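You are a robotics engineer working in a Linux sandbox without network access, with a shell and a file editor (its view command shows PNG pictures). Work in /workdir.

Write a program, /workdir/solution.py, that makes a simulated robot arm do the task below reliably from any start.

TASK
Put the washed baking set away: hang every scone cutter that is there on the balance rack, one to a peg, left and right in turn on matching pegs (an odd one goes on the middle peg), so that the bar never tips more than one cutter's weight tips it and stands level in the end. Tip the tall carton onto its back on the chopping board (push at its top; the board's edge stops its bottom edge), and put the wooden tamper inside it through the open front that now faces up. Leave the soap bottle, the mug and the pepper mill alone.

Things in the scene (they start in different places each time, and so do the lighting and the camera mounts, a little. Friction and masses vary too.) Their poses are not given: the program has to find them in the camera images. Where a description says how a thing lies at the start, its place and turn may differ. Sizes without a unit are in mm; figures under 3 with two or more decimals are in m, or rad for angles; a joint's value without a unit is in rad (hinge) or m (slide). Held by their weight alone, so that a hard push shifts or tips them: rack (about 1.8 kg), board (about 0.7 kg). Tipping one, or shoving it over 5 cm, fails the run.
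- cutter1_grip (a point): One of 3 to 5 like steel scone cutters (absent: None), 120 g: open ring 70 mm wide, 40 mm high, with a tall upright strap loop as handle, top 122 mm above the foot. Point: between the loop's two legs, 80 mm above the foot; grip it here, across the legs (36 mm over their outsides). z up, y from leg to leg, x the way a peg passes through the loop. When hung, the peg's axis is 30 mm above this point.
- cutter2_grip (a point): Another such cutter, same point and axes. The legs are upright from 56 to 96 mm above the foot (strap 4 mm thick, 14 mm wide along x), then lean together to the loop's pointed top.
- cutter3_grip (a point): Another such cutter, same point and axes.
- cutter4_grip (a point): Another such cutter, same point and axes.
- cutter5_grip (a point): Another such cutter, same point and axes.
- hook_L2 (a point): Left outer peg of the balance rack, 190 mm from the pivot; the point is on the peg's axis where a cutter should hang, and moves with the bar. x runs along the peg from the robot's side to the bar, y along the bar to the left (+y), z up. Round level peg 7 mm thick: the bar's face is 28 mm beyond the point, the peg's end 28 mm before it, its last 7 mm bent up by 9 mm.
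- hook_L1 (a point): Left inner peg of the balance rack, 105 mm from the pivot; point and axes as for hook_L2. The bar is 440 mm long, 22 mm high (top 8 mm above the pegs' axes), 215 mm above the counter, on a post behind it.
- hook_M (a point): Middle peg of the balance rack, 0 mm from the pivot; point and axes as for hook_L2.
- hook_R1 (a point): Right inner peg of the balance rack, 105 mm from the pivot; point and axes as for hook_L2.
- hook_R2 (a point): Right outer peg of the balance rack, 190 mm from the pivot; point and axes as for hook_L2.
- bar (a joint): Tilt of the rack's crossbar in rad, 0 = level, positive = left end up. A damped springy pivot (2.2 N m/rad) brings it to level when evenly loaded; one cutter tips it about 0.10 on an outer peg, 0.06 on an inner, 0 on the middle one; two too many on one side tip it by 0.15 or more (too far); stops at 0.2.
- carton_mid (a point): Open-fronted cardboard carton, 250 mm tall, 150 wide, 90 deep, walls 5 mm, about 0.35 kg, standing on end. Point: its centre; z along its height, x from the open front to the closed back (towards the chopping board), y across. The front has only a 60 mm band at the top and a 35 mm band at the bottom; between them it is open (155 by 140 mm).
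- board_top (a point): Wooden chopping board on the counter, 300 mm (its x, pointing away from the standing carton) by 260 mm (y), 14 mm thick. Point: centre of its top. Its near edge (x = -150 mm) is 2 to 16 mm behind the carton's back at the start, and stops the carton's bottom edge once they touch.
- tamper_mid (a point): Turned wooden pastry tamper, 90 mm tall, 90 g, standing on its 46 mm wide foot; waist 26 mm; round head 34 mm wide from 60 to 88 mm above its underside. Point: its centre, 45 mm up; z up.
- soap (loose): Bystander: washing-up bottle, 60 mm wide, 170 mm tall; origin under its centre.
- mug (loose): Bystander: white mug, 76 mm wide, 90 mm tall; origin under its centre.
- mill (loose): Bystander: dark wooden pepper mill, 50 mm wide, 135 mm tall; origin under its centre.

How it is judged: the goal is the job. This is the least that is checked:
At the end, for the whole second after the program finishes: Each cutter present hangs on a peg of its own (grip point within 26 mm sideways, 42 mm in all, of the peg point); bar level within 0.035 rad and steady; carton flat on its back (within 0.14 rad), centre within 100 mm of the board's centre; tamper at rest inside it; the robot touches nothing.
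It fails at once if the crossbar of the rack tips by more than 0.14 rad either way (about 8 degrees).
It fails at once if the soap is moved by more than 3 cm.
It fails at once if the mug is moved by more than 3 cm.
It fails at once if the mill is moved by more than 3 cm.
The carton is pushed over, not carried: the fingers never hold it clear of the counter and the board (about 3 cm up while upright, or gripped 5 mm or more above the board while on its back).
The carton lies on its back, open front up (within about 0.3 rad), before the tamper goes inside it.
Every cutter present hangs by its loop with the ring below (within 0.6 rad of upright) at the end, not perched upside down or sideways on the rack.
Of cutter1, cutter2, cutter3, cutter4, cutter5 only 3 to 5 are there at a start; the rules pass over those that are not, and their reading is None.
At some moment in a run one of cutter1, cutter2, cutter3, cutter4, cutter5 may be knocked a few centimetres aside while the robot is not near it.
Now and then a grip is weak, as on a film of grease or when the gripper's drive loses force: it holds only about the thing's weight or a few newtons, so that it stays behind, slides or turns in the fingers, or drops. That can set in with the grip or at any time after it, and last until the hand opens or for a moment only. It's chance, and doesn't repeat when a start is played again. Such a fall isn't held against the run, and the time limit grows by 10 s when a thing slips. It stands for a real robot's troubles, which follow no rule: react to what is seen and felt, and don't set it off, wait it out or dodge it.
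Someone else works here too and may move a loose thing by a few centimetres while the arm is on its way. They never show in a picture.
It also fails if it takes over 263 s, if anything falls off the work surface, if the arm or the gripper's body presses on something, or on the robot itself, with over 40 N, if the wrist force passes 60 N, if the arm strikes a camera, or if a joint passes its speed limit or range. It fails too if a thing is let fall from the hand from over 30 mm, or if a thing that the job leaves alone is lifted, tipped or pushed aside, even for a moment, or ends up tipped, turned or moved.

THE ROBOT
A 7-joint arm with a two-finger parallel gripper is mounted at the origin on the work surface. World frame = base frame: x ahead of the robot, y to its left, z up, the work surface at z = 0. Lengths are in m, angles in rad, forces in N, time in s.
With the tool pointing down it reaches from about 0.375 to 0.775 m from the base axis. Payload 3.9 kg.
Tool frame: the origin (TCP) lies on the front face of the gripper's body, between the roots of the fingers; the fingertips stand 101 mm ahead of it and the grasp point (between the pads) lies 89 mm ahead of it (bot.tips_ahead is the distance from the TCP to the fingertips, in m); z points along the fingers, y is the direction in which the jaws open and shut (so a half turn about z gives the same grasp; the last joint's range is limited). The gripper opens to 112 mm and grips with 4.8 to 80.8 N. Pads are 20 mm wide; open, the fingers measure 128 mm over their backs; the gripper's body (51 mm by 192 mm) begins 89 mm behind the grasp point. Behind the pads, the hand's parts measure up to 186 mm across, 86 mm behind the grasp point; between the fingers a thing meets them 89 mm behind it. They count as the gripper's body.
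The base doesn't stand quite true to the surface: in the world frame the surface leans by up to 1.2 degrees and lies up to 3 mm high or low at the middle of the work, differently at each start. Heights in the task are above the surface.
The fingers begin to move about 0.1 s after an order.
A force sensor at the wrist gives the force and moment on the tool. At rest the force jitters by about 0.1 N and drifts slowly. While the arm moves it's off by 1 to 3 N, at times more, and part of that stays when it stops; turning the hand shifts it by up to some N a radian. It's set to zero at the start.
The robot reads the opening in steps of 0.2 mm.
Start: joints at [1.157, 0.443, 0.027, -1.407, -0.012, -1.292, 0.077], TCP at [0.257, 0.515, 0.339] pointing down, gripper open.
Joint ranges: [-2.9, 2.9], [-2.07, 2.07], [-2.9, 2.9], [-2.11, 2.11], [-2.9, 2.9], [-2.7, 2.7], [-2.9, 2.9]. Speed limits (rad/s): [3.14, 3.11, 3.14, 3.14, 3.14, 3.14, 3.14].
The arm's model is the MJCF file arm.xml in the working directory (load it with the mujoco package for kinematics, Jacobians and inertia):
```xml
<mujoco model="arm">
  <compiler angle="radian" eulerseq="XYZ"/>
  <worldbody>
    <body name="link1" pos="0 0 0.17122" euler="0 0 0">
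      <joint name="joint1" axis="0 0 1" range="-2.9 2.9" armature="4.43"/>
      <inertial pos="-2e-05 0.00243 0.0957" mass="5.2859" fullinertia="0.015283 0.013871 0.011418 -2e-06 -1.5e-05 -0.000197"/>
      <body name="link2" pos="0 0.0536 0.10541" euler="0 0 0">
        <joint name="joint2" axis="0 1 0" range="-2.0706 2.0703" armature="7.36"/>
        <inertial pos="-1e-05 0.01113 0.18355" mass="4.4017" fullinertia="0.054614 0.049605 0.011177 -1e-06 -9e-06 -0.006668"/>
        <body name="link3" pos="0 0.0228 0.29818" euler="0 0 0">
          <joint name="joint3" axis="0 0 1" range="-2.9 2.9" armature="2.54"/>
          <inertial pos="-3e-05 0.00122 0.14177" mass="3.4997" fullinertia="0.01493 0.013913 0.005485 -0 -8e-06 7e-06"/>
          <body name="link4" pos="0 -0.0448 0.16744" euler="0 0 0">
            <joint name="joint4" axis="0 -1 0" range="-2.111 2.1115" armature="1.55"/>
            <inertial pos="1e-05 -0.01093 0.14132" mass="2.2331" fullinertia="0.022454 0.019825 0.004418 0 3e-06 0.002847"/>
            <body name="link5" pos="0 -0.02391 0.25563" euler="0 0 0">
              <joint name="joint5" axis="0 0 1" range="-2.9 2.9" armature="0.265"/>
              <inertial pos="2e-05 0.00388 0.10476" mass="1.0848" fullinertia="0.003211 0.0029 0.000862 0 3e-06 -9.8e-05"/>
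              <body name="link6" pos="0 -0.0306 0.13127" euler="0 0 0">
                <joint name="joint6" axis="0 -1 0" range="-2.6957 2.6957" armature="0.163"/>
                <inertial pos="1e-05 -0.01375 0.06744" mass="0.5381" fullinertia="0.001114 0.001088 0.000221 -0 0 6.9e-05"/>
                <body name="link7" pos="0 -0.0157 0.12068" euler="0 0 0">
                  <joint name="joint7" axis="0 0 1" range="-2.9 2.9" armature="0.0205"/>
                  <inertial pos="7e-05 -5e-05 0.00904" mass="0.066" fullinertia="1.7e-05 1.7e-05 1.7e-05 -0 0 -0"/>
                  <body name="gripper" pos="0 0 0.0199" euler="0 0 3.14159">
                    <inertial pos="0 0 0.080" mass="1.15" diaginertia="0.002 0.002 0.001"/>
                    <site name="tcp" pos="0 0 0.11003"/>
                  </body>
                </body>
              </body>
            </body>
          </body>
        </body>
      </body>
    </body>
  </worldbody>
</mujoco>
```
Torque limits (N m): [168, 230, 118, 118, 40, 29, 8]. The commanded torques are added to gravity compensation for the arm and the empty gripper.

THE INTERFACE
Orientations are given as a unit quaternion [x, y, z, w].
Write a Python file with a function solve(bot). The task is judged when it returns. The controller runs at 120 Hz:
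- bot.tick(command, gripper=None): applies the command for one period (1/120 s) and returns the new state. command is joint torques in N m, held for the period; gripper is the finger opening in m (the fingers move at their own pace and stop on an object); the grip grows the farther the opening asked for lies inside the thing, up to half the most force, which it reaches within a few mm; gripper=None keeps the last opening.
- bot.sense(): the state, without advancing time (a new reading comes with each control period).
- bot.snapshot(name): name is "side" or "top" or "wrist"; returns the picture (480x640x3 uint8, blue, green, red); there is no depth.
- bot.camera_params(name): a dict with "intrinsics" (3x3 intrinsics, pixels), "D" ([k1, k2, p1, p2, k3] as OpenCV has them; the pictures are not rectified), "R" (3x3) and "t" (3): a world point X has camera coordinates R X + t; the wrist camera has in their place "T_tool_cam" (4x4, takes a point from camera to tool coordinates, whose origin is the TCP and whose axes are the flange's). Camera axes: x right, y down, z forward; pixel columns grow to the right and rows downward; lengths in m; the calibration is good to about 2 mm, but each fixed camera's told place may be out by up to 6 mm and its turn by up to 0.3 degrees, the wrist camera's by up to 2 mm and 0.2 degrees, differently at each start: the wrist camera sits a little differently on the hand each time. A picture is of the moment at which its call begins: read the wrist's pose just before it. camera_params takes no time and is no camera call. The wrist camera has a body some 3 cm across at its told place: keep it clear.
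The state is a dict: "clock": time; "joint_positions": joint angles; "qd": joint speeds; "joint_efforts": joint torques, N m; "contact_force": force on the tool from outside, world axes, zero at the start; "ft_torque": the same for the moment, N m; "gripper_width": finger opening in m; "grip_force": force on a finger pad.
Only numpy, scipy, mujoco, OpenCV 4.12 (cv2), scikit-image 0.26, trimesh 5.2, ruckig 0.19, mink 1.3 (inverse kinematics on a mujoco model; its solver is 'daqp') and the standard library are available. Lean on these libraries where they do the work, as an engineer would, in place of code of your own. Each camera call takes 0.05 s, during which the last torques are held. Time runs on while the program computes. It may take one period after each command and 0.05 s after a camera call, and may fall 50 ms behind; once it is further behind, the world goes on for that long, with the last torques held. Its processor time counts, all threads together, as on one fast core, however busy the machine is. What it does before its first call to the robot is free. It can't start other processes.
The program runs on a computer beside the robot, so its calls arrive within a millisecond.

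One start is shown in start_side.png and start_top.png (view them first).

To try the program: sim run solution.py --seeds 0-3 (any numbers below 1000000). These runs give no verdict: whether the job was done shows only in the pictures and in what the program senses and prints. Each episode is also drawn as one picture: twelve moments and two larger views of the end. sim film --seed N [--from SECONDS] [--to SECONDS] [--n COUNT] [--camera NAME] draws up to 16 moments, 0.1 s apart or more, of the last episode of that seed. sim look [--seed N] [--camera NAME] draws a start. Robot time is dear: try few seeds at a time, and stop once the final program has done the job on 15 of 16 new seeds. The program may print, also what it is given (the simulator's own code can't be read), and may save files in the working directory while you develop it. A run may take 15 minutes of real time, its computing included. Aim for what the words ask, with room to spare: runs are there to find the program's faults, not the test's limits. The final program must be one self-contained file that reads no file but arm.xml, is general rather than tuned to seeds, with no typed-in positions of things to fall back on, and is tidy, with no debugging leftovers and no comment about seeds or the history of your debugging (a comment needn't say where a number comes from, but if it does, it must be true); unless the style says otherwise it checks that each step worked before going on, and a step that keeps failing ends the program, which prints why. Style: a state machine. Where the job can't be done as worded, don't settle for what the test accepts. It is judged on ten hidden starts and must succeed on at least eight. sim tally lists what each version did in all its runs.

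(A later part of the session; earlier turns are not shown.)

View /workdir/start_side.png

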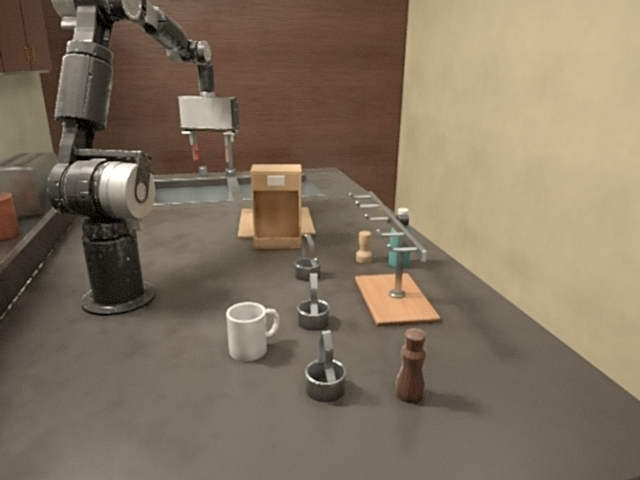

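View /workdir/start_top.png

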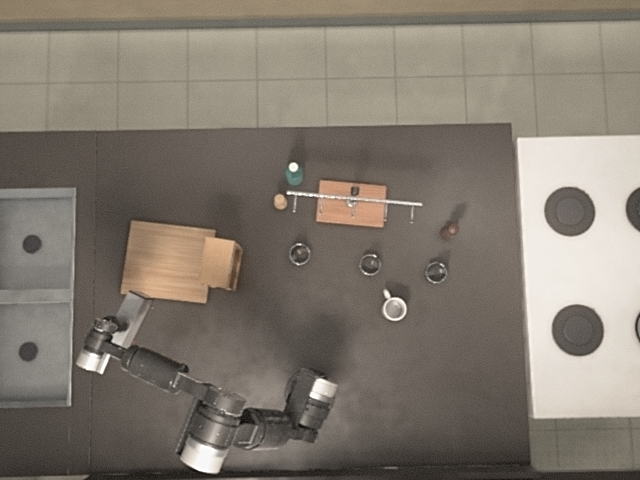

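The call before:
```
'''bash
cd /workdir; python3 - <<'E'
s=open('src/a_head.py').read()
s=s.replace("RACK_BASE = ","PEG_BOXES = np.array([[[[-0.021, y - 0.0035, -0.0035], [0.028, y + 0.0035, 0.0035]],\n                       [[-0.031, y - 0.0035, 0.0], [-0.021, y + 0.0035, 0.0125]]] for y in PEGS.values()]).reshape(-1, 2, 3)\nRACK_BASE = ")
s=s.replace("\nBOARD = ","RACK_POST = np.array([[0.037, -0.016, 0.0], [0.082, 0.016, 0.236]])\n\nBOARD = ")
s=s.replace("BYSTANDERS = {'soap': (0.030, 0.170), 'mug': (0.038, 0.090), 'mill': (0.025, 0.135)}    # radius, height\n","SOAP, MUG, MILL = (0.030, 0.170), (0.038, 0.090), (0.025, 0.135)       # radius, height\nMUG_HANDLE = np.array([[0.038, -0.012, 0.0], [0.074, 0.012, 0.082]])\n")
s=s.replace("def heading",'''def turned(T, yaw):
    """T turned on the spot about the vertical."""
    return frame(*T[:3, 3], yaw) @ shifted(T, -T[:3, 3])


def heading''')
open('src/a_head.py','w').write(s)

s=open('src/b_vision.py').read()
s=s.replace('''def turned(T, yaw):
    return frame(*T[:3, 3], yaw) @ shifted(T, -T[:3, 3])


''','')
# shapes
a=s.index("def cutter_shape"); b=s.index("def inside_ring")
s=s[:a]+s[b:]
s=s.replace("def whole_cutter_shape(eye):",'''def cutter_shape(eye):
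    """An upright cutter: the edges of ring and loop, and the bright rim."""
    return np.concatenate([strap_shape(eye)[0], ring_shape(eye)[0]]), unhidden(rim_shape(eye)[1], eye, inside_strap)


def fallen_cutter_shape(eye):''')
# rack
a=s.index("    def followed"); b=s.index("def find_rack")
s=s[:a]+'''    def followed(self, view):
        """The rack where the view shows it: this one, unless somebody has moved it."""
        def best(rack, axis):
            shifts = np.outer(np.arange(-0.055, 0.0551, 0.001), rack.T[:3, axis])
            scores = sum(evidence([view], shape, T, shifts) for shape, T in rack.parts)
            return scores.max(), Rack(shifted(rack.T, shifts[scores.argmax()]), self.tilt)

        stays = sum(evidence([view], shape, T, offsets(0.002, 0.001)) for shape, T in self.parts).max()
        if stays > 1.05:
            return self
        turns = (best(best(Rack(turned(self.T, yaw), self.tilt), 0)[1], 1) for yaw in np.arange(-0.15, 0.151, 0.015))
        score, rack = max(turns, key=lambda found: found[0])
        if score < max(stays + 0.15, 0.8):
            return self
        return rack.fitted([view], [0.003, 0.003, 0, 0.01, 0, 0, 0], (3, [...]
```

        known = {i: j for i, j in zip(*linear_sum_assignment(distances)) if distances[i, j] < self.MOVED_AT_MOST}
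        for i, rim in enumerate(rims):
            if i in known:
                self.standing[known[i]] = rim
            else:
                self.standing.append(rim)
        return rims

    MOVED_AT_MOST = 0.095

    def census(self, views, spots):
        """List the standing cutters anew from wrist pictures, going to look at any of the spots not yet explained."""
        self.standing = []
        for view in views:
            self.add_cutters(view, view.eye, 0.32)
        for spot in spots:
            if all(norm(T[:2, 3] - spot) > 0.05 for T in self.standing) and self.arm.can_reach(self.viewpoint(spot)):
                self.add_cutters(self.look_from(self.viewpoint(spot)), spot, 0.15)

    def add_cutters(self, view, centre, reach):
        for rim in wrist_rims(self.below_rack(view), centre, reach):
            self.standing = [T for T in self.standing if norm(T[:2, 3] - rim[:2, 3]) > 0.06] + [rim]

    def forget(self, cutter):
        self.standing, self.fallen = ([T for T in poses if T is not cutter] for poses in (self.standing, self.fallen))

    # ------------------------------------------------------------ looking

    def below_rack(self, view):
        return view.without(self.rack.overhead())

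    def viewpoint(self, spot):
        """A hand pose from which the wrist camera looks down on a spot, past the bar."""
        x, y, _ = apply(inv(self.rack.T), [*spot[:2], 0])
        yaw = heading(self.rack.T) if abs(y) < 0.36 else np.arctan2(spot[1], spot[0])
        for ahead in (0.03, 0.0, -0.04, -0.08, 0.06, 0.09):         # of the camera; its sight line meets the bar's level at 0.4 of this
            if abs(x + 0.4 * ahead - BAR[:, 0].mean()) > 0.030 or abs(y) > 0.28:
                break
        return hand_at((*(spot[:2] + (ahead - 0.07) * np.array([np.cos(yaw), np.sin(yaw)])), SAFE_HEIGHT), yaw)

    def rack_viewpoint(self, y):
        return hand_at(apply(self.rack.T, [-0.12, y, 0.32]), heading(self.rack.T), 0.28)

    def look_from(self, hand):
        self.rise()
        self.arm.wait(DT, OPEN)
        self.arm.follow([hand])
        return self.arm.look()

    def look_from_above(self):
        """The top picture, with the arm swung back to where it started."""
        self.rise()
        self.arm.follow([self.parked])
        return self.arm.look('top')

    def rack_moved(self, view):
        """Follow the rack if the view shows that it has been moved."""
        before = self.rack
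        if view.sees(apply(before.bar, BAR_CLOUD[::20])).mean() > 0.25:
            self.rack = before.followed(view)
        if self.rack is not before:
            self.say(f'  the rack has moved by {separation(self.rack.T, before.T) * 1000:.0f} mm')
        return self.rack is not before

    # ------------------------------------------------------------ moves that states share

    def rise(self):
        """Take the empty hand up to the safe height."""
        if self.arm.goal[2, 3] < SAFE_HEIGHT - 0.002:
            space = Space(self.obstacles(), self.arm.width)
            paths = (path for margin in MARGINS for path in ways_up(space, self.arm, self.arm.goal, SAFE_HEIGHT, margin))
            self.arm.follow(next(paths, [at_height(self.arm.goal, SAFE_HEIGHT)]), 0.3)

    def plan_grasp(self, thing, entry, cloud, choices):
        """The first of the choices (grasps, margin, way_on) with a clear way in and on: (grasp, path in), or None."""
        around, target = self.obstacles(but=entry), apply(thing, cloud)
        for grasps, margin, way_on in choices:
            ways = ((grasp, way_in(around, target, self.arm, thing @ grasp.pose, grasp.opening, margin)) for grasp in grasps)
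            for grasp, path in itertools.islice(((grasp, path) for grasp, path in ways if path), 5):
                if way_on(around, path[-1], inv(grasp.pose), margin):
                    return grasp, path
        return None

    def take(self, thing, entry, grasp, path, sight):
        """Go in along a path and grip the thing, checking on it with sight(view, pose).  True if it is in the hand."""
        arm = self.arm
        arm.wait(DT, grasp.opening)
        arm.follow(path[:1])
        arm.follow(path[1:-1], 0.3, 8)

        view = arm.look()
        seen = None if self.rack_moved(view) else sight(self.below_rack(view), thing)
        if seen is not None:
            near, at = (seen @ inv(thing) @ hand for hand in path[-2:])
            if Space(self.obstacles(but=entry), grasp.opening).passable([path[-2], near, at], 0.003) and arm.can_reach(at):
                if separation(near, arm.goal) > 0.006:
                    arm.move(near, 0.2, 5)
                try:
                    arm.move(at, 0.10, 5)
                except Bump:
                    arm.move(near, 0.10, 50)
                    raise
                again = sight(self.below_rack(arm.look()), seen)
                if again is not None and norm(again[:2, 3] - seen[:2, 3]) < 0.006 and arm.grip(*grasp.widths):
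                    self.held = inv(grasp.pose)
                    return True
        self.setback('no grip: the thing was not where expected')
        arm.fingers(grasp.opening)
        arm.follow(path[-2::-1], 0.3, 8)
        return False

    def put_down(self, hand):
        """Lower the load until it lands, at about this hand pose, and let go."""
        arm = self.arm
        arm.wants_firm_grip = False
        if arm.goal[2, 3] > hand[2, 3] + 0.030:
            arm.move(shifted(hand, (0, 0, 0.030)), 0.25, 6)
        for above, speed in ((0.005, 0.05), (-0.004, 0.012)):
            if arm.goal[2, 3] > hand[2, 3] + above and arm.move(shifted(hand, (0, 0, above)), speed, 50, lambda force: force[2] > 3):
                break
        self.let_go()

    def let_go(self):
        """Open the fingers and draw them back off the thing, if there is room to."""
        arm = self.arm
        arm.fingers(min(max(arm.gripped or 0, LOOP_WIDTH) + 0.026, OPEN))
        self.held = None
        back = shifted(arm.goal, -0.06 * arm.goal[:3, 2])
        if arm.can_reach(back) and Space(self.obstacles(), arm.width).passable([arm.goal, back], 0.004):
            arm.move(back, 0.25, 8)

    # ------------------------------------------------------------ states: survey and carton

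    def survey(self):
        """Find everything in the top picture, then measure the rack, the counter and the cutters with the wrist."""
        arm = self.arm
        top = arm.look('top')
        self.board, self.carton = find_board_and_carton(top)
        self.rack = rough = find_rack(top, self.board)
        if min(rough.evidence([top]), evidence([top], board_shape, self.board)[0]) < 0.35:
            self.setback('rack or board not found')
            return self.survey
        arm.move(self.parked)
        views = [self.look_from(self.rack_viewpoint(y)) for y in (-0.2, 0.0, 0.2)]
        rack = measure_rack(views, rough)
        if min(rack.evidence([view]) for view in views) < 0.4:
            self.setback('the wrist camera does not confirm the rack')
            arm.follow([self.parked])
            return self.survey

        # The rack's base gives the counter's plane, and its place shows the top camera's error.
        self.rack = Rack(frame(*rack.T[:2, 3], 0, heading(rack.T)))
        arm.counter, arm.top_error = rack.T @ inv(self.rack.T), rack.T @ inv(rough.T)
        arm.goal = inv(arm.counter) @ arm.goal
        for view in views:
            view.T = inv(arm.counter) @ view.T
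        top.T, self.board, self.carton = (self.rack.T @ inv(rough.T) @ T for T in (top.T, self.board, self.carton))

        spots, mug = top_rims(top)
        tamper, mill = find_turned_wood(top, self.wooden_boxes())
        for (radius, height), places in ((SOAP, find_soap(top)), (MILL, mill), (MUG, [] if mug is None else [mug[:2, 3]])):
            self.bystanders += [round_cloud([(radius + 0.006, 0, height)]) + [*place, 0] for place in places]
        if mug is not None:
            self.bystanders.append(apply(mug, box_cloud(MUG_HANDLE)))
        self.tamper = frame(*tamper[0]) if tamper else None
        self.census(views, spots)
        self.total = len(self.standing)
        self.say(f'  {self.total} cutters')
        return self.tip_carton

    def tip_carton(self):
        """Push the carton's top band with the sides of both fingers until it falls onto the board."""
        arm = self.arm
        view = self.look_from(hand_at(apply(self.carton, [-0.075, 0, 0.195]), heading(self.carton)))
        carton, support = relocate(view, carton_shape, self.carton, 0.06, 0.25)
        if support < 0.35:
            self.setback('standing carton not found')
            return self.check_carton
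        self.carton = carton

        def fingertips(lean, ahead):
            """The hand against the top band when the carton leans about its bottom back edge, and a little ahead."""
            edge = carton @ frame(CARTON[0] / 2 + ahead - 0.010, 0, -CARTON[2] / 2, pitch=lean)
            return hand_at(apply(edge, [-CARTON[0], 0, 0.222]) + [0, 0, 0.012], heading(carton))

        arm.wait(DT, 0.060)
        arm.move(at_height(fingertips(0, -0.025), SAFE_HEIGHT))
        arm.move(fingertips(0, -0.025), 0.1, 5)
        arm.follow([fingertips(0.28, 0.005), fingertips(0.56, 0.012)], 0.08, 10)
        arm.wait(0.5)
        return self.check_carton

    def check_carton(self):
        """See that the carton lies on its back on the board."""
        fallen = at_height(self.carton @ frame(0.165, pitch=np.pi / 2), BOARD[2] + CARTON[0] / 2)
        self.arm.move(at_height(self.arm.goal, 0.32), 0.3)
        view = self.look_from(hand_at(apply(self.carton, [0.125, 0, 0.215]), heading(self.carton)))
        fallen, support = relocate(view, carton_shape, fallen, 0.07, 0.35)
        if support < 0.4:
            self.setback('the carton is not on its back')
            return self.tip_carton
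        self.carton, self.board = fallen, relocate(view, board_shape, self.board, 0.04, 0.1)[0]
        askew = np.arccos(-refine([view], carton_shape, fallen, [0.003, 0.003, 0.002, 0.02, 0.03, 0.03])[2, 0])
        off_centre = norm(self.carton[:2, 3] - self.board[:2, 3])
        self.say(f'  carton on its back, {off_centre * 1000:.0f} mm from the middle of the board')
        if askew > 0.14 or off_centre > 0.11:
            raise Failure('the carton fell askew or off the middle of the board')
        return self.pick_tamper

    # ------------------------------------------------------------ states: tamper

    def look_for_tamper(self, spot):
        view = self.look_from(self.viewpoint(spot))
        self.rack_moved(view)
        self.tamper = find_tamper(self.below_rack(view), np.r_[spot[:2], 0], 0.07, self.floor)
        return self.tamper is not None

    def pick_tamper(self):
        """Grip the tamper in a way that also lets it reach the carton."""
        if self.tamper is None or not self.look_for_tamper(self.tamper[:2, 3]):
            return self.search_tamper
        if self.in_carton(self.tamper):
            return self.check_tamper
        tamper, grasps = self.tamper, tamper_grasps(self.tamper)
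        plan = self.plan_grasp(tamper, tamper, TAMPER_CLOUD, [(grasps, margin, self.way_to_carton) for margin in MARGINS])
        if plan is None:
            raise Failure('no clear way to grip the tamper')
        if not self.take(tamper, tamper, *plan, sight_tamper):
            return self.pick_tamper
        self.tamper, self.resume = None, self.stow_tamper
        return self.stow_tamper

    def way_to_carton(self, cloud, start, held, margin):
        """A path that brings the tamper over the middle of the carton's opening."""
        centre = apply(start @ held, [0, 0, 0.045])
        lift = start[2, 3] - apply(start @ held, TAMPER_CLOUD)[:, 2].min()
        heights = [lift + z for z in (0.125, 0.185, 0.255)]
        goals = [at_height(frame(*self.mouth(), turn) @ shifted(start, -centre), heights[0]) for turn in (0, 0.6, -0.6, 1.2, -1.2, 1.8, -1.8)]
        goals = [goal for goal in goals if self.arm.can_reach(at_height(goal, lift + BOARD[2] + CARTON_WALL))]
        return way_across(Space(cloud, 0.034, (TAMPER_LOAD, held)), self.arm, start, goals, heights, margin)

    def stow_tamper(self):
        """Carry the tamper over the carton and put it down inside."""
        arm = self.arm
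        arm.follow(self.way_on(self.way_to_carton, 'no clear way to the carton'), 0.25, 8)
        carton, support = relocate(arm.look(), carton_shape, self.carton, 0.05, 0.1)
        if support > 0.4 and separation(carton, self.carton) > 0.012:
            self.setback('the carton has moved')
            self.carton = carton
            return self.stow_tamper
        self.put_down(self.lowered(TAMPER_CLOUD))
        return self.check_tamper

    def way_on(self, planner, complaint):
        """The path that a planner finds for the thing in the hand, with the widest margin it can."""
        cloud = self.obstacles()
        for margin in (*MARGINS, 0.002):
            path = planner(cloud, self.arm.goal, self.held, margin)
            if path:
                return path
        raise Bump(complaint)

    def lowered(self, cloud):
        """The hand's pose when the thing in it, whose points these are, has come straight down to rest."""
        points = apply(self.arm.goal @ self.held, cloud)
        return shifted(self.arm.goal, (0, 0, self.floor(points.mean(0)) - points[:, 2].min()))

    def check_tamper(self):
        """See that the tamper is in the carton."""
        self.stowed = self.look_for_tamper(self.mouth()) and self.in_carton(self.tamper)
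        return self.inspect_rack if self.stowed else self.search_tamper

    def search_tamper(self):
        """Look for a tamper that is not where it was: where it was lost, where the top picture shows wood, about the board."""
        self.setback('searching for the tamper')

        def spots():
            if self.lost_at is not None:
                yield self.lost_at
            yield from find_turned_wood(self.look_from_above(), self.wooden_boxes())[0]
            yield self.mouth()
            yield from apply(self.board, [[x, y, 0] for x in (-0.08, 0.08) for y in (-0.11, 0.11)])
            yield apply(self.rack.T, [0.05, 0.07, 0])

        found = any(self.arm.can_reach(self.viewpoint(spot)) and self.look_for_tamper(spot) for spot in spots())
        return self.pick_tamper if found else self.search_tamper

    # ------------------------------------------------------------ states: cutters

    def inspect_rack(self):
        """See how the bar stands and which pegs are loaded, and decide what comes next."""
        view = self.look_from(self.rack_viewpoint(0))
        self.rack = self.rack.inspected(view)
        hung = {name for name in PEGS if hangs_on(self.below_rack(view), self.rack, name)}
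        for name in hung - self.hung - {'M'}:
            self.last_side = name[0]
        if hung != self.hung:
            self.hung, self.postponed = hung, []
        self.note_cutters(view, view.eye, 0.32)
        self.say(f'  bar at {self.rack.tilt:+.3f} rad; hung: {" ".join(sorted(hung)) or "none"}; standing: {len(self.standing)}')
        if len(self.hung) + len(self.standing) != self.total:
            return self.search_cutters
        return self.pick_cutter if self.standing else self.finish

    def search_cutters(self):
        """List the cutters on the counter anew; if some are still missing, look for them lying on their sides."""
        self.setback('searching for cutters')
        top = self.look_from_above()
        views = [self.look_from(self.rack_viewpoint(y)) for y in (0.2, 0.0, -0.2)]
        self.fallen = []
        self.census(views, [p for p in top_rims(top)[0] if all(norm(p - self.rack.peg(name)[:2]) > 0.05 for name in self.hung)])
        self.total = max(self.total, len(self.hung) + len(self.standing))
        missing = self.total - len(self.hung) - len(self.standing)

        rims = [apply(T, outline(corners(box)[[1, 3, 7, 5]], 1.0)) for T, box in self.wooden_boxes()[::2] for _ in ()]
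        known = self.loose_things() + self.rack.overhead() + self.fixed_outlines()
        spots = [spot for view in [*views, top] for spot in clutter(view.without(known))] if missing else []
        tried = []
        for spot in sorted(spots, key=lambda p: 0 if self.lost_at is None else norm(p - self.lost_at)):
            if len(self.fallen) < missing and all(norm(spot - p) > 0.05 for p in tried) and self.arm.can_reach(self.viewpoint(spot)):
                tried.append(spot)
                cutter = self.look_for_fallen(spot)
                if cutter is not None:
                    self.fallen.append(cutter)
        return self.pick_fallen_cutter if self.fallen else self.inspect_rack

    def fixed_outlines(self):
        """Solids that cover the carton, the rack's post and the edges of its base and of the board."""
        solids = [apply(self.carton, corners(CARTON_BOX)), apply(self.rack.T, corners(RACK_POST + [[-0.01, -0.006, 0], [0, 0.006, 0]]))]
        for (T, box), axis, side in itertools.product(((self.board, BOARD_BOX), (self.rack.T, RACK_BASE)), (0, 1), (0, 1)):
            edge = box.copy()
            edge[:, axis] = box[side, axis] + np.array([-0.003, 0.003])
            solids.append(apply(T, corners(edge)))
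        return solids

    def look_for_fallen(self, spot):
        view = self.below_rack(self.look_from(self.viewpoint(spot)))
        return find_fallen_cutter(view.without(self.loose_things()), spot, self.floor)

    def pick_fallen_cutter(self):
        """Grip a fallen cutter across its ring."""
        cutter = self.fallen[0]
        choices = [(RING_GRASPS, margin, way) for margins in (MARGINS[:2], MARGINS[2:])
                   for way in (self.way_to_stand_up, self.way_to_lay_out) for margin in margins]
        plan = self.plan_grasp(cutter, cutter, CUTTER_CLOUD, choices)
        if plan is None:
            raise Failure('no clear way to grip a fallen cutter')
        if not self.take(cutter, cutter, *plan, sight_ring):
            return self.search_cutters
        self.forget(cutter)
        self.resume = self.right_cutter
        return self.right_cutter

    def right_cutter(self):
        """Stand the cutter up, or if the hand's angle doesn't allow that, lay it down in the open to grip it better."""
        def either(*args):
            return self.way_to_stand_up(*args) or self.way_to_lay_out(*args)

        self.arm.follow(self.way_on(either, 'nowhere to put the fallen cutter'), 0.2, 8)
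        down = self.lowered(CUTTER_CLOUD)
        cutter = down @ self.held
        self.put_down(down)
        if cutter[2, 2] > 0.5:
            self.standing.append(frame(*cutter[:2, 3]))
        else:
            self.lost_at = apply(cutter, [0, 0, RIM_HEIGHT / 2])[:2]
            self.fallen.append(cutter)
            self.rise()
            self.forget(cutter)
            self.fallen += [T for T in [self.look_for_fallen(self.lost_at)] if T is not None]
        return self.pick_fallen_cutter if self.fallen else self.inspect_rack

    def open_spots(self, cloud, near):
        """Places on the counter, nearest first, where a cutter is in nothing's way and easy to grip."""
        grid = apply(self.rack.T, [[x, y, 0] for x in np.arange(-0.28, 0.16, 0.03) for y in np.arange(-0.42, 0.43, 0.03)])
        grid = grid[(norm(grid, axis=1) > 0.44) & (norm(grid, axis=1) < 0.70)]
        grid = grid[KDTree(cloud[:, :2]).query(grid[:, :2])[0] > 0.062]
        hand = Space(cloud, 0.068)
        for spot in sorted(grid, key=lambda p: norm(p[:2] - near[:2])):
            if not self.floor(spot) and hand.gaps(hand_at(spot + [0, 0, CUTTER_GRIP], heading(self.rack.T)))[0] > 0.025:
                yield spot

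    def way_to_spot(self, cloud, start, held, margin, poses_at, lowest=LOW_CARRY):
        """A path that brings the held cutter just above one of the poses that poses_at(spot) offers at an open spot."""
        spots = itertools.islice(self.open_spots(cloud, start[:3, 3]), 0, 60, 2)
        space = Space(cloud, self.arm.gripped or LOOP_WIDTH, (CUTTER_LOAD, held))
        downs = (T @ inv(held) for spot in spots for T in poses_at(spot))
        goals = (shifted(hand, (0, 0, LOW_CARRY)) for hand in downs if space.gaps(hand)[0] > margin and self.arm.can_reach(hand))
        lift = start[2, 3] - apply(start @ held, CUTTER_CLOUD)[:, 2].min()
        return way_across(space, self.arm, start, goals, [lift + z for z in (lowest, 0.15, 0.25)], margin)

    def way_to_set_down(self, cloud, start, held, margin):
        yaw = heading(start @ held)
        yaws = yaw + wrap(heading(self.rack.T) - yaw, np.pi), yaw
        return self.way_to_spot(cloud, start, held, margin, lambda spot: [frame(*spot, a) for a in yaws])

    def way_to_stand_up(self, cloud, start, held, margin):
        """The hand can't lie flat, so the cutter may be let go leaning; its heavy ring then rights it."""
        lean = max(np.arccos(-held[2, 2]) - 0.85, 0)
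        if lean > 0.7:
            return None
        lean, yaw = min(lean, 0.45), heading(start @ held @ frame(pitch=-np.pi / 4))
        return self.way_to_spot(cloud, start, held, margin, lowest=0.040, poses_at=lambda spot: [
            frame(*spot[:2], 0.035 * np.sin(lean), yaw + turn, lean) for turn in (0, 0.6, -0.6, 1.2, -1.2, 1.8, -1.8)])

    def way_to_lay_out(self, cloud, start, held, margin):
        yaw, hand = heading(start @ held @ frame(pitch=-np.pi / 2)), Space(cloud, RING_GRASPS[0].opening)

        def poses_at(spot):
            for turn in (0, 0.6, -0.6, 1.2, -1.2, 1.8, -1.8):
                T = on_its_side(spot, yaw + turn)
                if any(hand.gaps(T @ grasp.pose)[0] > 0.02 and self.arm.can_reach(T @ grasp.pose) for grasp in RING_GRASPS[:4]):
                    yield T

        return self.way_to_spot(cloud, start, held, margin, poses_at)

    def next_pegs(self):
        """The pegs that may be loaded next: the match of a lone cutter, else one of a new pair, else the middle one."""
        for pair in (('L1', 'R1'), ('L2', 'R2')):
            if len(self.hung & set(pair)) == 1:
                return [name for name in pair if name not in self.hung]
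        if len(self.standing) == 1:
            names = ['M']
        else:
            names = [name for name in (('L2', 'R2') if 'L1' in self.hung else ('L1', 'R1')) if name[0] != self.last_side]
        if self.hung & set(names):
            raise Failure('no free peg that keeps the rack balanced')
        return names

    def on_peg(self, held, along=-0.005, height=THREADING_HEIGHT):
        """The hand pose that has the held cutter `along` its peg from the peg's point, with the peg `height` above its foot.

        A hand that leans too far back to reach leans less, and tilts the cutter instead.
        """
        def hand(x, z, tilt):
            return frame(*self.rack.peg(self.peg), heading(self.rack.T)) @ frame(x, pitch=tilt) @ frame(z=-z) @ inv(held)

        tilts = (tilt for tilt in (0, 0.08, 0.16, 0.24)
                 if self.arm.can_reach(hand(BEFORE_PEG, THREADING_HEIGHT, tilt)) and self.arm.can_reach(hand(0, 0.135, tilt)))
        return hand(along, height, next(tilts, 0))

    def way_to_peg(self, cloud, start, held, margin):
        goal, lift = self.on_peg(held, BEFORE_PEG), start[2, 3] - (start @ held)[2, 3]
        heights = [z for z in (lift + LOW_CARRY, lift + 0.055, goal[2, 3], lift + 0.16, lift + 0.26) if z > min(start[2, 3], goal[2, 3]) - 0.005]
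        return way_across(Space(cloud, LOOP_WIDTH, (CUTTER_LOAD, held)), self.arm, start, [goal], heights, min(margin, 0.010))

    def room_at(self, name, but):
        """Whether a cutter can come to this peg and hang there without meeting one that stands on the counter."""
        return all(norm(T[:2, 3] - self.rack.peg(name)[:2]) > 0.072 for T in self.standing if T is not but)

    def pick_cutter(self):
        """Grip the cutter nearest the rack and choose its peg; one that can't go straight there is moved first."""
        queue = sorted(self.standing, key=lambda T: (any(norm(T[:2, 3] - p) < 0.02 for p in self.postponed),
                                                     norm(apply(inv(self.rack.T), T[:3, 3])[:2] * [1, 0.1] - [0.06, 0])))
        choices = [(T, name) for T in queue for name in self.next_pegs() if self.room_at(name, T)]
        expected, self.peg = choices[0] if choices else (queue[0], None)

        view = self.look_from(self.viewpoint(expected[:2, 3]))
        self.rack_moved(view)
        rims = self.note_cutters(view, expected[:2, 3], 0.2)
        if any(T is expected for T in self.standing):
            self.setback('a cutter is not where it was')
            return self.search_cutters
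        rim = min(rims, key=lambda T: norm(T[:2, 3] - expected[:2, 3]))
        if norm(rim[:2, 3] - expected[:2, 3]) > 0.025:
            self.setback('a cutter has moved')
            return self.pick_cutter

        cutter = locate_cutter(self.below_rack(view), rim, heading(self.rack.T))
        hanging = [(HANGING_GRASPS if self.peg else [], margin, self.way_to_peg) for margin in MARGINS]
        clearing = [(CLEARING_GRASPS, margin, self.way_to_set_down) for margin in MARGINS]
        plan = self.plan_grasp(cutter, rim, CUTTER_CLOUD, hanging[:2] + clearing[:2] + hanging[2:] + clearing[2:])
        if plan is None:
            self.setback('no clear way to grip a cutter')
            self.postponed.append(rim[:2, 3])
            return self.pick_cutter
        if not self.take(cutter, rim, *plan, sight_cutter):
            return self.pick_cutter
        self.forget(rim)
        self.resume = self.carry_cutter if any(plan[0] is grasp for grasp in HANGING_GRASPS) else self.set_cutter_down
        return self.resume

    def watch_cutter(self, view, may_slide):
        """Follow the cutter in the hand; Slip if it has slid or swung too far to be hung like that."""
        held = locate_held(view, self.arm.hand(), self.held)
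        if held is not None:
            swung, self.held = abs((inv(self.held) @ held)[0, 2]), held
            slid = inv(held)[2, 3] - CUTTER_GRIP
            if slid > may_slide or swung > 0.25:
                self.resume = None
                raise Slip(f'the cutter slid {slid * 1000:.0f} mm and swung {swung:.2f} rad')

    def carry_cutter(self):
        """Try the grip with a small lift, then bring the cutter in front of its peg."""
        arm = self.arm
        arm.move(shifted(arm.goal, (0, 0, max(LOW_CARRY - (arm.goal @ self.held)[2, 3], 0))), 0.1, 8)
        self.watch_cutter(arm.look(), 0.008)
        arm.follow(self.way_on(self.way_to_peg, 'no clear way to the peg'), 0.25, 8)
        view = arm.look()
        self.watch_cutter(view, 0.016)
        return self.carry_cutter if self.rack_moved(view) else self.hang_cutter

    def hang_cutter(self):
        """Thread the loop over the peg, and lower it with the bar until the peg has nearly all its weight."""
        arm = self.arm
        before, threaded, touching = (self.on_peg(self.held, BEFORE_PEG), self.on_peg(self.held), self.on_peg(self.held, height=CUTTER_HANG))
        if separation(before, arm.goal) > 0.004:
            arm.move(before, 0.1, 5)
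        arm.wants_firm_grip = False
        try:
            arm.move(threaded, 0.13, 4)
        except Bump:
            arm.move(before, 0.10, 50)
            raise
        self.resume = None
        carried, sag = arm.weigh(), CUTTER_WEIGHT * PEGS[self.peg] ** 2 / PIVOT_STIFFNESS
        for share in (0.5, 0.9) if sag > 0.01 else (0.9,):
            arm.move(shifted(touching, (0, 0, 0.0005 - share * sag)), 0.035, 50, lambda _: arm.force[2] - carried > 1.55 * CUTTER_WEIGHT)
            load = arm.weigh() - carried
            self.say(f'  load {load:.2f} at {1000*(touching[2,3]-arm.goal[2,3]):.1f}')
            if load > CUTTER_WEIGHT:
                break
        self.arm.look()
        self.let_go()
        return self.inspect_rack

    def set_cutter_down(self):
        """Stand the held cutter on an open part of the counter, to be gripped afresh."""
        self.resume = self.set_cutter_down
        self.arm.follow(self.way_on(self.way_to_set_down, 'nowhere to set the cutter down'), 0.2, 8)
        down = self.lowered(CUTTER_CLOUD)
        cutter = down @ self.held
        self.put_down(down)
        self.standing.append(frame(*cutter[:2, 3]))
        return self.pick_cutter

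    # ------------------------------------------------------------ states: trouble and the end

    def recover(self):
        """After a bump or a slip: get what is still held to safety, else open the hand and take stock."""
        arm = self.arm
        self.lost_at = arm.goal[:2, 3]
        if arm.holds():
            return self.secure_load
        self.let_go()
        self.rise()
        if self.carton[2, 2] > 0.5:
            return self.check_carton
        return self.inspect_rack if self.stowed else self.search_tamper

    def secure_load(self):
        """Put the load straight down, to be gripped afresh; where there is no room for that, go on with it."""
        arm = self.arm
        cloud, cylinders = (CUTTER_CLOUD, CUTTER_LOAD) if self.stowed else (TAMPER_CLOUD, TAMPER_LOAD)
        arm.wants_firm_grip = False
        down = self.lowered(cloud)
        thing = down @ self.held
        space = Space(self.obstacles(), arm.width, (cylinders, self.held))
        if not (arm.can_reach(down) and space.passable([arm.goal, shifted(down, (0, 0, 0.004))], 0.002)):
            return self.resume or self.set_cutter_down
        self.put_down(down)
        if not self.stowed:
            self.tamper = thing
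            return self.pick_tamper
        if thing[2, 2] > 0.8:
            self.standing.append(frame(*thing[:2, 3]))
            return self.pick_cutter
        return self.search_cutters

    def finish(self):
        """Check that the loaded bar is level and has come to rest."""
        self.arm.wait(1.0)
        before, self.rack = self.rack, self.rack.inspected(self.arm.look())
        if abs(self.rack.tilt) > 0.03 or abs(self.rack.tilt - before.tilt) > 0.006:
            self.setback('the bar is not level and still', f'{self.rack.tilt:+.3f} rad')
            return self.finish
        self.say(f'done: {len(self.hung)} cutters hung, bar at {self.rack.tilt:+.3f} rad, tamper in the carton')
        return None


def solve(bot):
    Job(bot).run()
E
python3 - <<'E'
s=open('/workdir/src/e_job.py').read()
s=s.replace("        rims = [apply(T, outline(corners(box)[[1, 3, 7, 5]], 1.0)) for T, box in self.wooden_boxes()[::2] for _ in ()]\n","")
s=s.replace("    MOVED_AT_MOST = 0.095\n\n","").replace("    MAX_SETBACKS = 5            # of any one kind\n","    MAX_SETBACKS = 5            # of any one kind\n    MOVED_AT_MOST = 0.095       # how far a knocked cutter is followed without a new count\n")
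open('/workdir/src/e_job.py','w').write(s)
s=open('/workdir/src/a_head.py').read()
s=s.replace("linear_sum_assignment\n","linear_sum_assignment\nfrom scipy.spatial import KDTree\n")
open('/workdir/src/a_head.py','w').write(s)
s=open('/workdir/src/b_vision.py').read()
s=s.replace("def wrist_rims",'''def sight_tamper(view, near):
    T, support = relocate(view, tamper_shape, near, 0.012, 0.0 if near[2, 2] > 0.7 else 0.1)
    return T if support > 0.38 else None


def sight_cutter(view, near):
    T = locate_cutter(view, relocate(view, rim_shape, near, 0.012)[0], heading(near))
    return T if evidence([view], cutter_shape, T)[0] > 0.33 else None


def sight_ring(view, near):
    T, support = relocate(view, ring_shape, near, 0.012, 0.1)
    return T if support > 0.33 else None


def wrist_rims''')
open('/workdir/src/b_vision.py','w').write(s)
E
cat > dev/mc.py <<'E'
import sys,time,pickle,os
os.environ['OMP_NUM_THREADS']=os.environ['OPENBLAS_NUM_THREADS']='1'
exec(open('solution.py').read())
np.set_printoptions(precision=3,suppress=True,linewidth=170)
C=pickle.load(open('data/s6.pkl','rb'))['cams']
class Bot:
    def camera_params(s,n): return C[n]
    def sense(s): return dict(clock=0,joint_positions=np.array([1.157, 0.443, 0.027, -1.407, -0.012, -1.292, 0.077]),gripper_width=.112)
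LAY=pickle.load(open('data/layouts.pkl','rb'))
def job(s):
    l=LAY[s]; j=Job(Bot()); j.rack=Rack(l['rack']); j.board=l['board']
    j.carton=at_height(l['carton']@frame(.165,pitch=np.pi/2),.059)
    for (r,h),P in ((SOAP,l['soap']),(MILL,l['mill']),(MUG,l['mug'])): j.bystanders+=[round_cloud([(r+.006,0,h)])+[*p,0] for p in P]
    j.standing=[frame(*p) for p in l['cut'] if p[1]<.3 and p[0]>.31]; j.tamper=frame(*l['tam'][0]); return j
def desc(g): return '(z%.0f yaw%.2f p%.2f)'%(g.pose[2,3]*1e3,heading(g.pose),np.arcsin(g.pose[2,0]))
def plan_cutter(j,rim,yaw):
    cutter=frame(*rim[:3,3],heading(j.rack.T)+wrap(yaw-heading(j.rack.T),np.pi))
    hanging = [(HANGING_GRASPS if j.peg else [], margin, j.way_to_peg) for margin in MARGINS]
    clearing = [(CLEARING_GRASPS, margin, j.way_to_set_down) for margin in MARGINS]
    return cutter,j.plan_grasp(cutter, rim, CUTTER_CLOUD, hanging[:2] + clearing[:2] + hanging[2:] + clearing[2:])
if __name__=='__main__' and len(sys.argv)>2:
  for s in range(int(sys.argv[1]),int(sys.argv[2])):
    rng=np.random.default_rng(s); j=job(s); t=time.process_time(); T=j.tamper
    p=j.plan_grasp(T,T,TAMPER_CLOUD,[(tamper_grasps(T),m,j.way_to_carton) for m in MARGINS])
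    out='%d tamper %s %.1fs |'%(s,desc(p[0]) if p else 'FAIL',time.process_time()-t); j.tamper=None
    T=j.standing[rng.integers(len(j.standing))]; a=rng.uniform(0,6.28); q=T[:2,3]+.05*np.array([np.cos(a),np.sin(a)])
    cl=j.obstacles(but=T); cl=cl[cl[:,2]<.045]
    if norm(cl[:,:2]-q,axis=1).min()>.035 and not j.floor(np.r_[q,0]): T[:2,3]=q
    yaws={id(T):rng.uniform(-.7,.7) for T in j.standing}; keep=list(j.standing)
    for it in range(9):
        if not j.standing: break
        queue = sorted(j.standing, key=lambda T: norm(apply(inv(j.rack.T), T[:3, 3])[:2] * [1, 0.1] - [0.06, 0]))
        ch=[(T,n) for T in queue for n in j.next_pegs() if j.room_at(n,T)]
        rim,j.peg=ch[0] if ch else (queue[0],None); t=time.process_time()
        cutter,p=plan_cutter(j,rim,yaws[id(rim)]); t=time.process_time()-t; j.forget(rim); rel=(apply(inv(j.rack.T),rim[:3,3])[:2]*1e3).astype(int)
        if p is None: out+=' FAIL%s r%.2f yaw%.2f %.1fs'%(rel,norm(rim[:2,3]),heading(cutter)-heading(j.rack.T),t); continue
        j.arm.goal=p[1][-1]; j.held=inv(p[0].pose)
        if any(p[0] is g for g in HANGING_GRASPS):
            path=j.way_on(j.way_to_peg,''); out+=' %s p%.1f z%d %.1fs'%(j.peg,np.arcsin(p[0].pose[2,0]),1e3*(path[-2]@j.held)[2,3],t)
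            j.hung.add(j.peg); j.last_side=j.peg[0]; j.rack=Rack(j.rack.T,-sum(PEGS[n] for n in j.hung)*.535)
        else:
            path=j.way_on(j.way_to_set_down,''); T=path[-1]@j.held; N=frame(*T[:2,3]); keep.append(N); yaws[id(N)]=heading(T); j.standing.append(N)
            out+=' CLEAR%s%s r%.2f %.1fs'%(rel,desc(p[0]),norm(rim[:2,3]),t)
    print(out,flush=True)
E
sh build.sh; time (for i in 100 110 120 130; do python3 dev/mc.py $i $((i+10)) > mc$i.txt 2>&1 & done; wait); cat mc1?0.txt
```

```text
100 tamper (z74 yaw1.44 p0.00) 0.4s | L1 p0.1 z133 0.2s R1 p0.0 z138 0.1s L2 p0.0 z18 0.1s R2 p0.0 z55 0.1s
101 tamper (z74 yaw0.39 p0.00) 0.4s | L1 p0.0 z133 0.1s R1 p0.0 z18 0.3s L2 p0.0 z18 0.1s R2 p0.0 z55 0.3s M p0.0 z18 0.1s
102 tamper (z74 yaw0.29 p0.00) 0.3s | L1 p0.1 z133 0.2s R1 p0.2 z18 0.1s L2 p0.0 z18 0.1s CLEAR[-252 -123](z107 yaw1.57 p0.00) r0.43 0.2s R2 p0.0 z55 0.1s
103 tamper (z74 yaw0.19 p0.00) 0.3s | L1 p0.0 z133 0.8s CLEAR[-60 238](z107 yaw1.57 p0.00) r0.51 0.8s R1 p0.0 z55 0.7s M p0.0 z18 0.1s
104 tamper (z74 yaw0.21 p-0.20) 0.7s | L1 p0.2 z18 0.1s R1 p0.0 z18 0.1s L2 p0.0 z133 0.7s R2 p0.0 z55 0.1s
105 tamper (z74 yaw0.30 p0.00) 0.3s | CLEAR[-73  39](z86 yaw0.12 p0.30) r0.51 2.1s L1 p0.0 z18 0.1s R1 p0.1 z18 0.1s M p0.0 z18 0.1s
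106 tamper (z74 yaw-0.10 p0.00) 0.3s | L1 p0.3 z133 0.1s R1 p0.0 z138 0.8s L2 p0.1 z18 0.1s R2 p0.0 z55 0.1s
107 tamper (z74 yaw0.16 p0.00) 0.4s | L1 p0.0 z18 0.1s R1 p0.0 z18 0.1s L2 p0.0 z18 0.1s R2 p0.0 z55 0.1s M p0.0 z18 0.1s
108 tamper (z74 yaw-0.70 p0.00) 0.3s | L1 p0.1 z18 0.1s R1 p0.0 z18 0.1s L2 p0.0 z18 0.1s CLEAR[-281 -196](z107 yaw1.57 p0.00) r0.48 0.2s R2 p0.0 z55 0.1s
109 tamper (z74 yaw0.11 p0.00) 0.4s | L1 p0.0 z18 0.1s R1 p0.1 z18 0.1s L2 p0.0 z133 0.1s R2 p0.0 z55 0.1s M p0.0 z18 0.1s
110 tamper (z74 yaw0.76 p0.00) 0.4s | L1 p0.0 z18 0.1s R1 p0.0 z18 0.1s L2 p0.0 z18 0.2s R2 p0.0 z55 0.1s
111 tamper (z74 yaw0.31 p0.00) 0.3s | L1 p0.2 z133 0.7s R1 p0.0 z18 0.1s M p0.0 z18 0.1s
112 tamper (z74 yaw-0.07 p0.00) 0.4s | L1 p0.4 z133 0.6s R1 p0.0 z18 0.1s M p0.0 z18 0.1s
113 tamper (z74 yaw0.22 p0.00) 0.3s | L1 p0.0 z133 1.5s CLEAR[   2 -230](z107 yaw-1.57 p-0.45) r0.63 1.4s R1 p0.0 z138 0.1s M p0.0 z18 0.1s
114 tamper (z74 yaw0.23 p0.00) 0.3s | L1 p0.3 z133 1.1s CLEAR[-33 222](z107 yaw1.82 p-0.45) r0.46 0.8s R1 p0.0 z138 0.2s L2 p0.0 z133 0.8s R2 p0.0 z55 0.1s
115 tamper (z74 yaw0.18 p0.00) 0.3s | CLEAR[ 29 184](z86 yaw0.00 p-0.60) r0.61 1.0s L1 p0.0 z133 0.1s R1 p0.3 z138 0.2s L2 p0.1 z133 1.0s R2 p0.0 z55 0.1s M p0.0 z18 0.1s
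116 tamper (z74 yaw0.35 p0.00) 0.3s | L1 p0.5 z133 0.2s R1 p0.0 z138 0.1s L2 p0.1 z18 0.1s R2 p0.0 z55 0.1s
117 tamper (z74 yaw-1.30 p0.40) 1.2s | L1 p0.1 z18 0.1s R1 p0.0 z55 0.6s L2 p0.0 z18 0.2s R2 p0.0 z55 0.1s M p0.0 z18 0.1s
118 tamper (z74 yaw0.26 p0.00) 0.3s | L1 p0.5 z133 0.6s R1 p0.0 z18 0.1s L2 p0.0 z18 0.1s R2 p0.0 z55 0.1s M p0.0 z18 0.1s
119 tamper (z74 yaw0.38 p0.00) 0.4s | L1 p0.1 z133 1.0s R1 p0.0 z18 0.1s L2 p0.0 z18 0.1s R2 p0.0 z55 0.1s
120 tamper (z74 yaw0.55 p0.00) 0.4s | L1 p0.1 z133 0.1s R1 p0.0 z18 0.1s M p0.0 z18 0.1s
121 tamper (z74 yaw0.40 p0.00) 0.3s | CLEAR[ 44 190](z86 yaw0.00 p-0.45) r0.53 0.7s L1 p0.0 z260 1.2s R1 p0.0 z138 0.8s M p0.1 z18 0.1s
122 tamper (z74 yaw0.29 p0.00) 0.3s | L1 p0.2 z133 0.7s R1 p0.0 z138 0.2s L2 p0.1 z18 0.1s R2 p0.0 z55 0.1s
123 tamper (z74 yaw1.30 p0.00) 0.4s | L1 p0.0 z55 0.2s R1 p0.0 z18 0.1s L2 p0.0 z18 0.1s R2 p0.0 z55 0.1s M p0.0 z18 0.1s
124 tamper (z74 yaw0.40 p0.00) 0.3s | L1 p0.1 z18 0.1s R1 p0.1 z18 0.1s M p0.0 z18 0.1s
125 tamper (z74 yaw0.33 p0.00) 0.3s | L1 p0.0 z133 0.2s R1 p0.0 z18 0.1s L2 p0.0 z18 0.1s R2 p0.0 z55 0.1s M p0.0 z18 0.1s
126 tamper (z74 yaw0.49 p0.00) 0.3s | CLEAR[ -88 -312](z107 yaw-1.57 p0.00) r0.76 0.2s L1 p0.1 z55 0.1s R1 p0.1 z18 0.1s L2 p0.0 z133 1.1s R2 p0.0 z55 0.1s M p0.0 z18 0.1s
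127 tamper (z74 yaw0.19 p0.00) 0.3s | L1 p0.1 z133 0.2s R1 p0.0 z138 1.0s L2 p0.1 z55 0.1s R2 p0.0 z55 0.4s M p0.0 z18 0.1s
128 tamper (z74 yaw-0.84 p0.40) 2.2s | L1 p0.0 z18 0.1s R1 p0.0 z18 0.1s L2 p0.0 z18 0.2s R2 p0.0 z55 0.1s
129 tamper (z74 yaw-0.04 p0.00) 0.3s | L1 p0.1 z132 0.1s R1 p0.0 z138 1.0s L2 p0.0 z18 0.1s R2 p0.0 z55 0.1s M p0.0 z18 0.1s
130 tamper (z74 yaw0.22 p-0.20) 4.3s | L1 p0.0 z55 0.7s R1 p0.0 z18 0.1s M p0.0 z18 0.1s
131 tamper (z74 yaw0.10 p0.00) 0.4s | L1 p0.0 z132 0.6s R1 p0.1 z18 0.1s L2 p0.0 z18 0.1s R2 p0.0 z55 0.1s M p0.0 z18 0.1s
132 tamper (z74 yaw0.14 p0.00) 0.3s | CLEAR[-40 202](z107 yaw1.32 p-0.75) r0.44 1.7s L1 p0.0 z260 1.2s R1 p0.3 z138 0.2s L2 p0.1 z133 1.0s R2 p0.0 z55 0.1s
133 tamper (z74 yaw0.25 p0.00) 0.4s | L1 p0.1 z18 0.1s R1 p-0.1 z18 0.2s M p0.0 z18 0.1s
134 tamper (z74 yaw0.54 p0.00) 0.3s | L1 p0.0 z133 0.6s R1 p0.0 z18 0.1s M p0.0 z18 0.1s
135 tamper (z74 yaw1.04 p0.00) 0.3s | L1 p0.1 z55 0.7s R1 p0.0 z18 0.1s M p0.0 z18 0.1s
136 tamper (z74 yaw0.26 p0.00) 0.3s | L1 p0.0 z133 0.1s R1 p0.0 z18 0.1s M p0.0 z18 0.1s
137 tamper (z74 yaw0.17 p0.00) 0.4s | L1 p0.3 z260 0.9s R1 p0.0 z18 0.1s L2 p0.0 z133 0.1s R2 p0.0 z55 0.1s
138 tamper (z74 yaw0.35 p0.00) 0.3s | L1 p0.1 z18 0.1s R1 p0.0 z18 0.1s M p0.0 z18 0.1s
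139 tamper (z74 yaw1.76 p0.00) 0.4s | L1 p0.0 z132 0.9s R1 p0.0 z18 0.1s M p0.0 z18 0.1s

real	0m32.599s
user	1m50.223s
sys	0m2.237s
```

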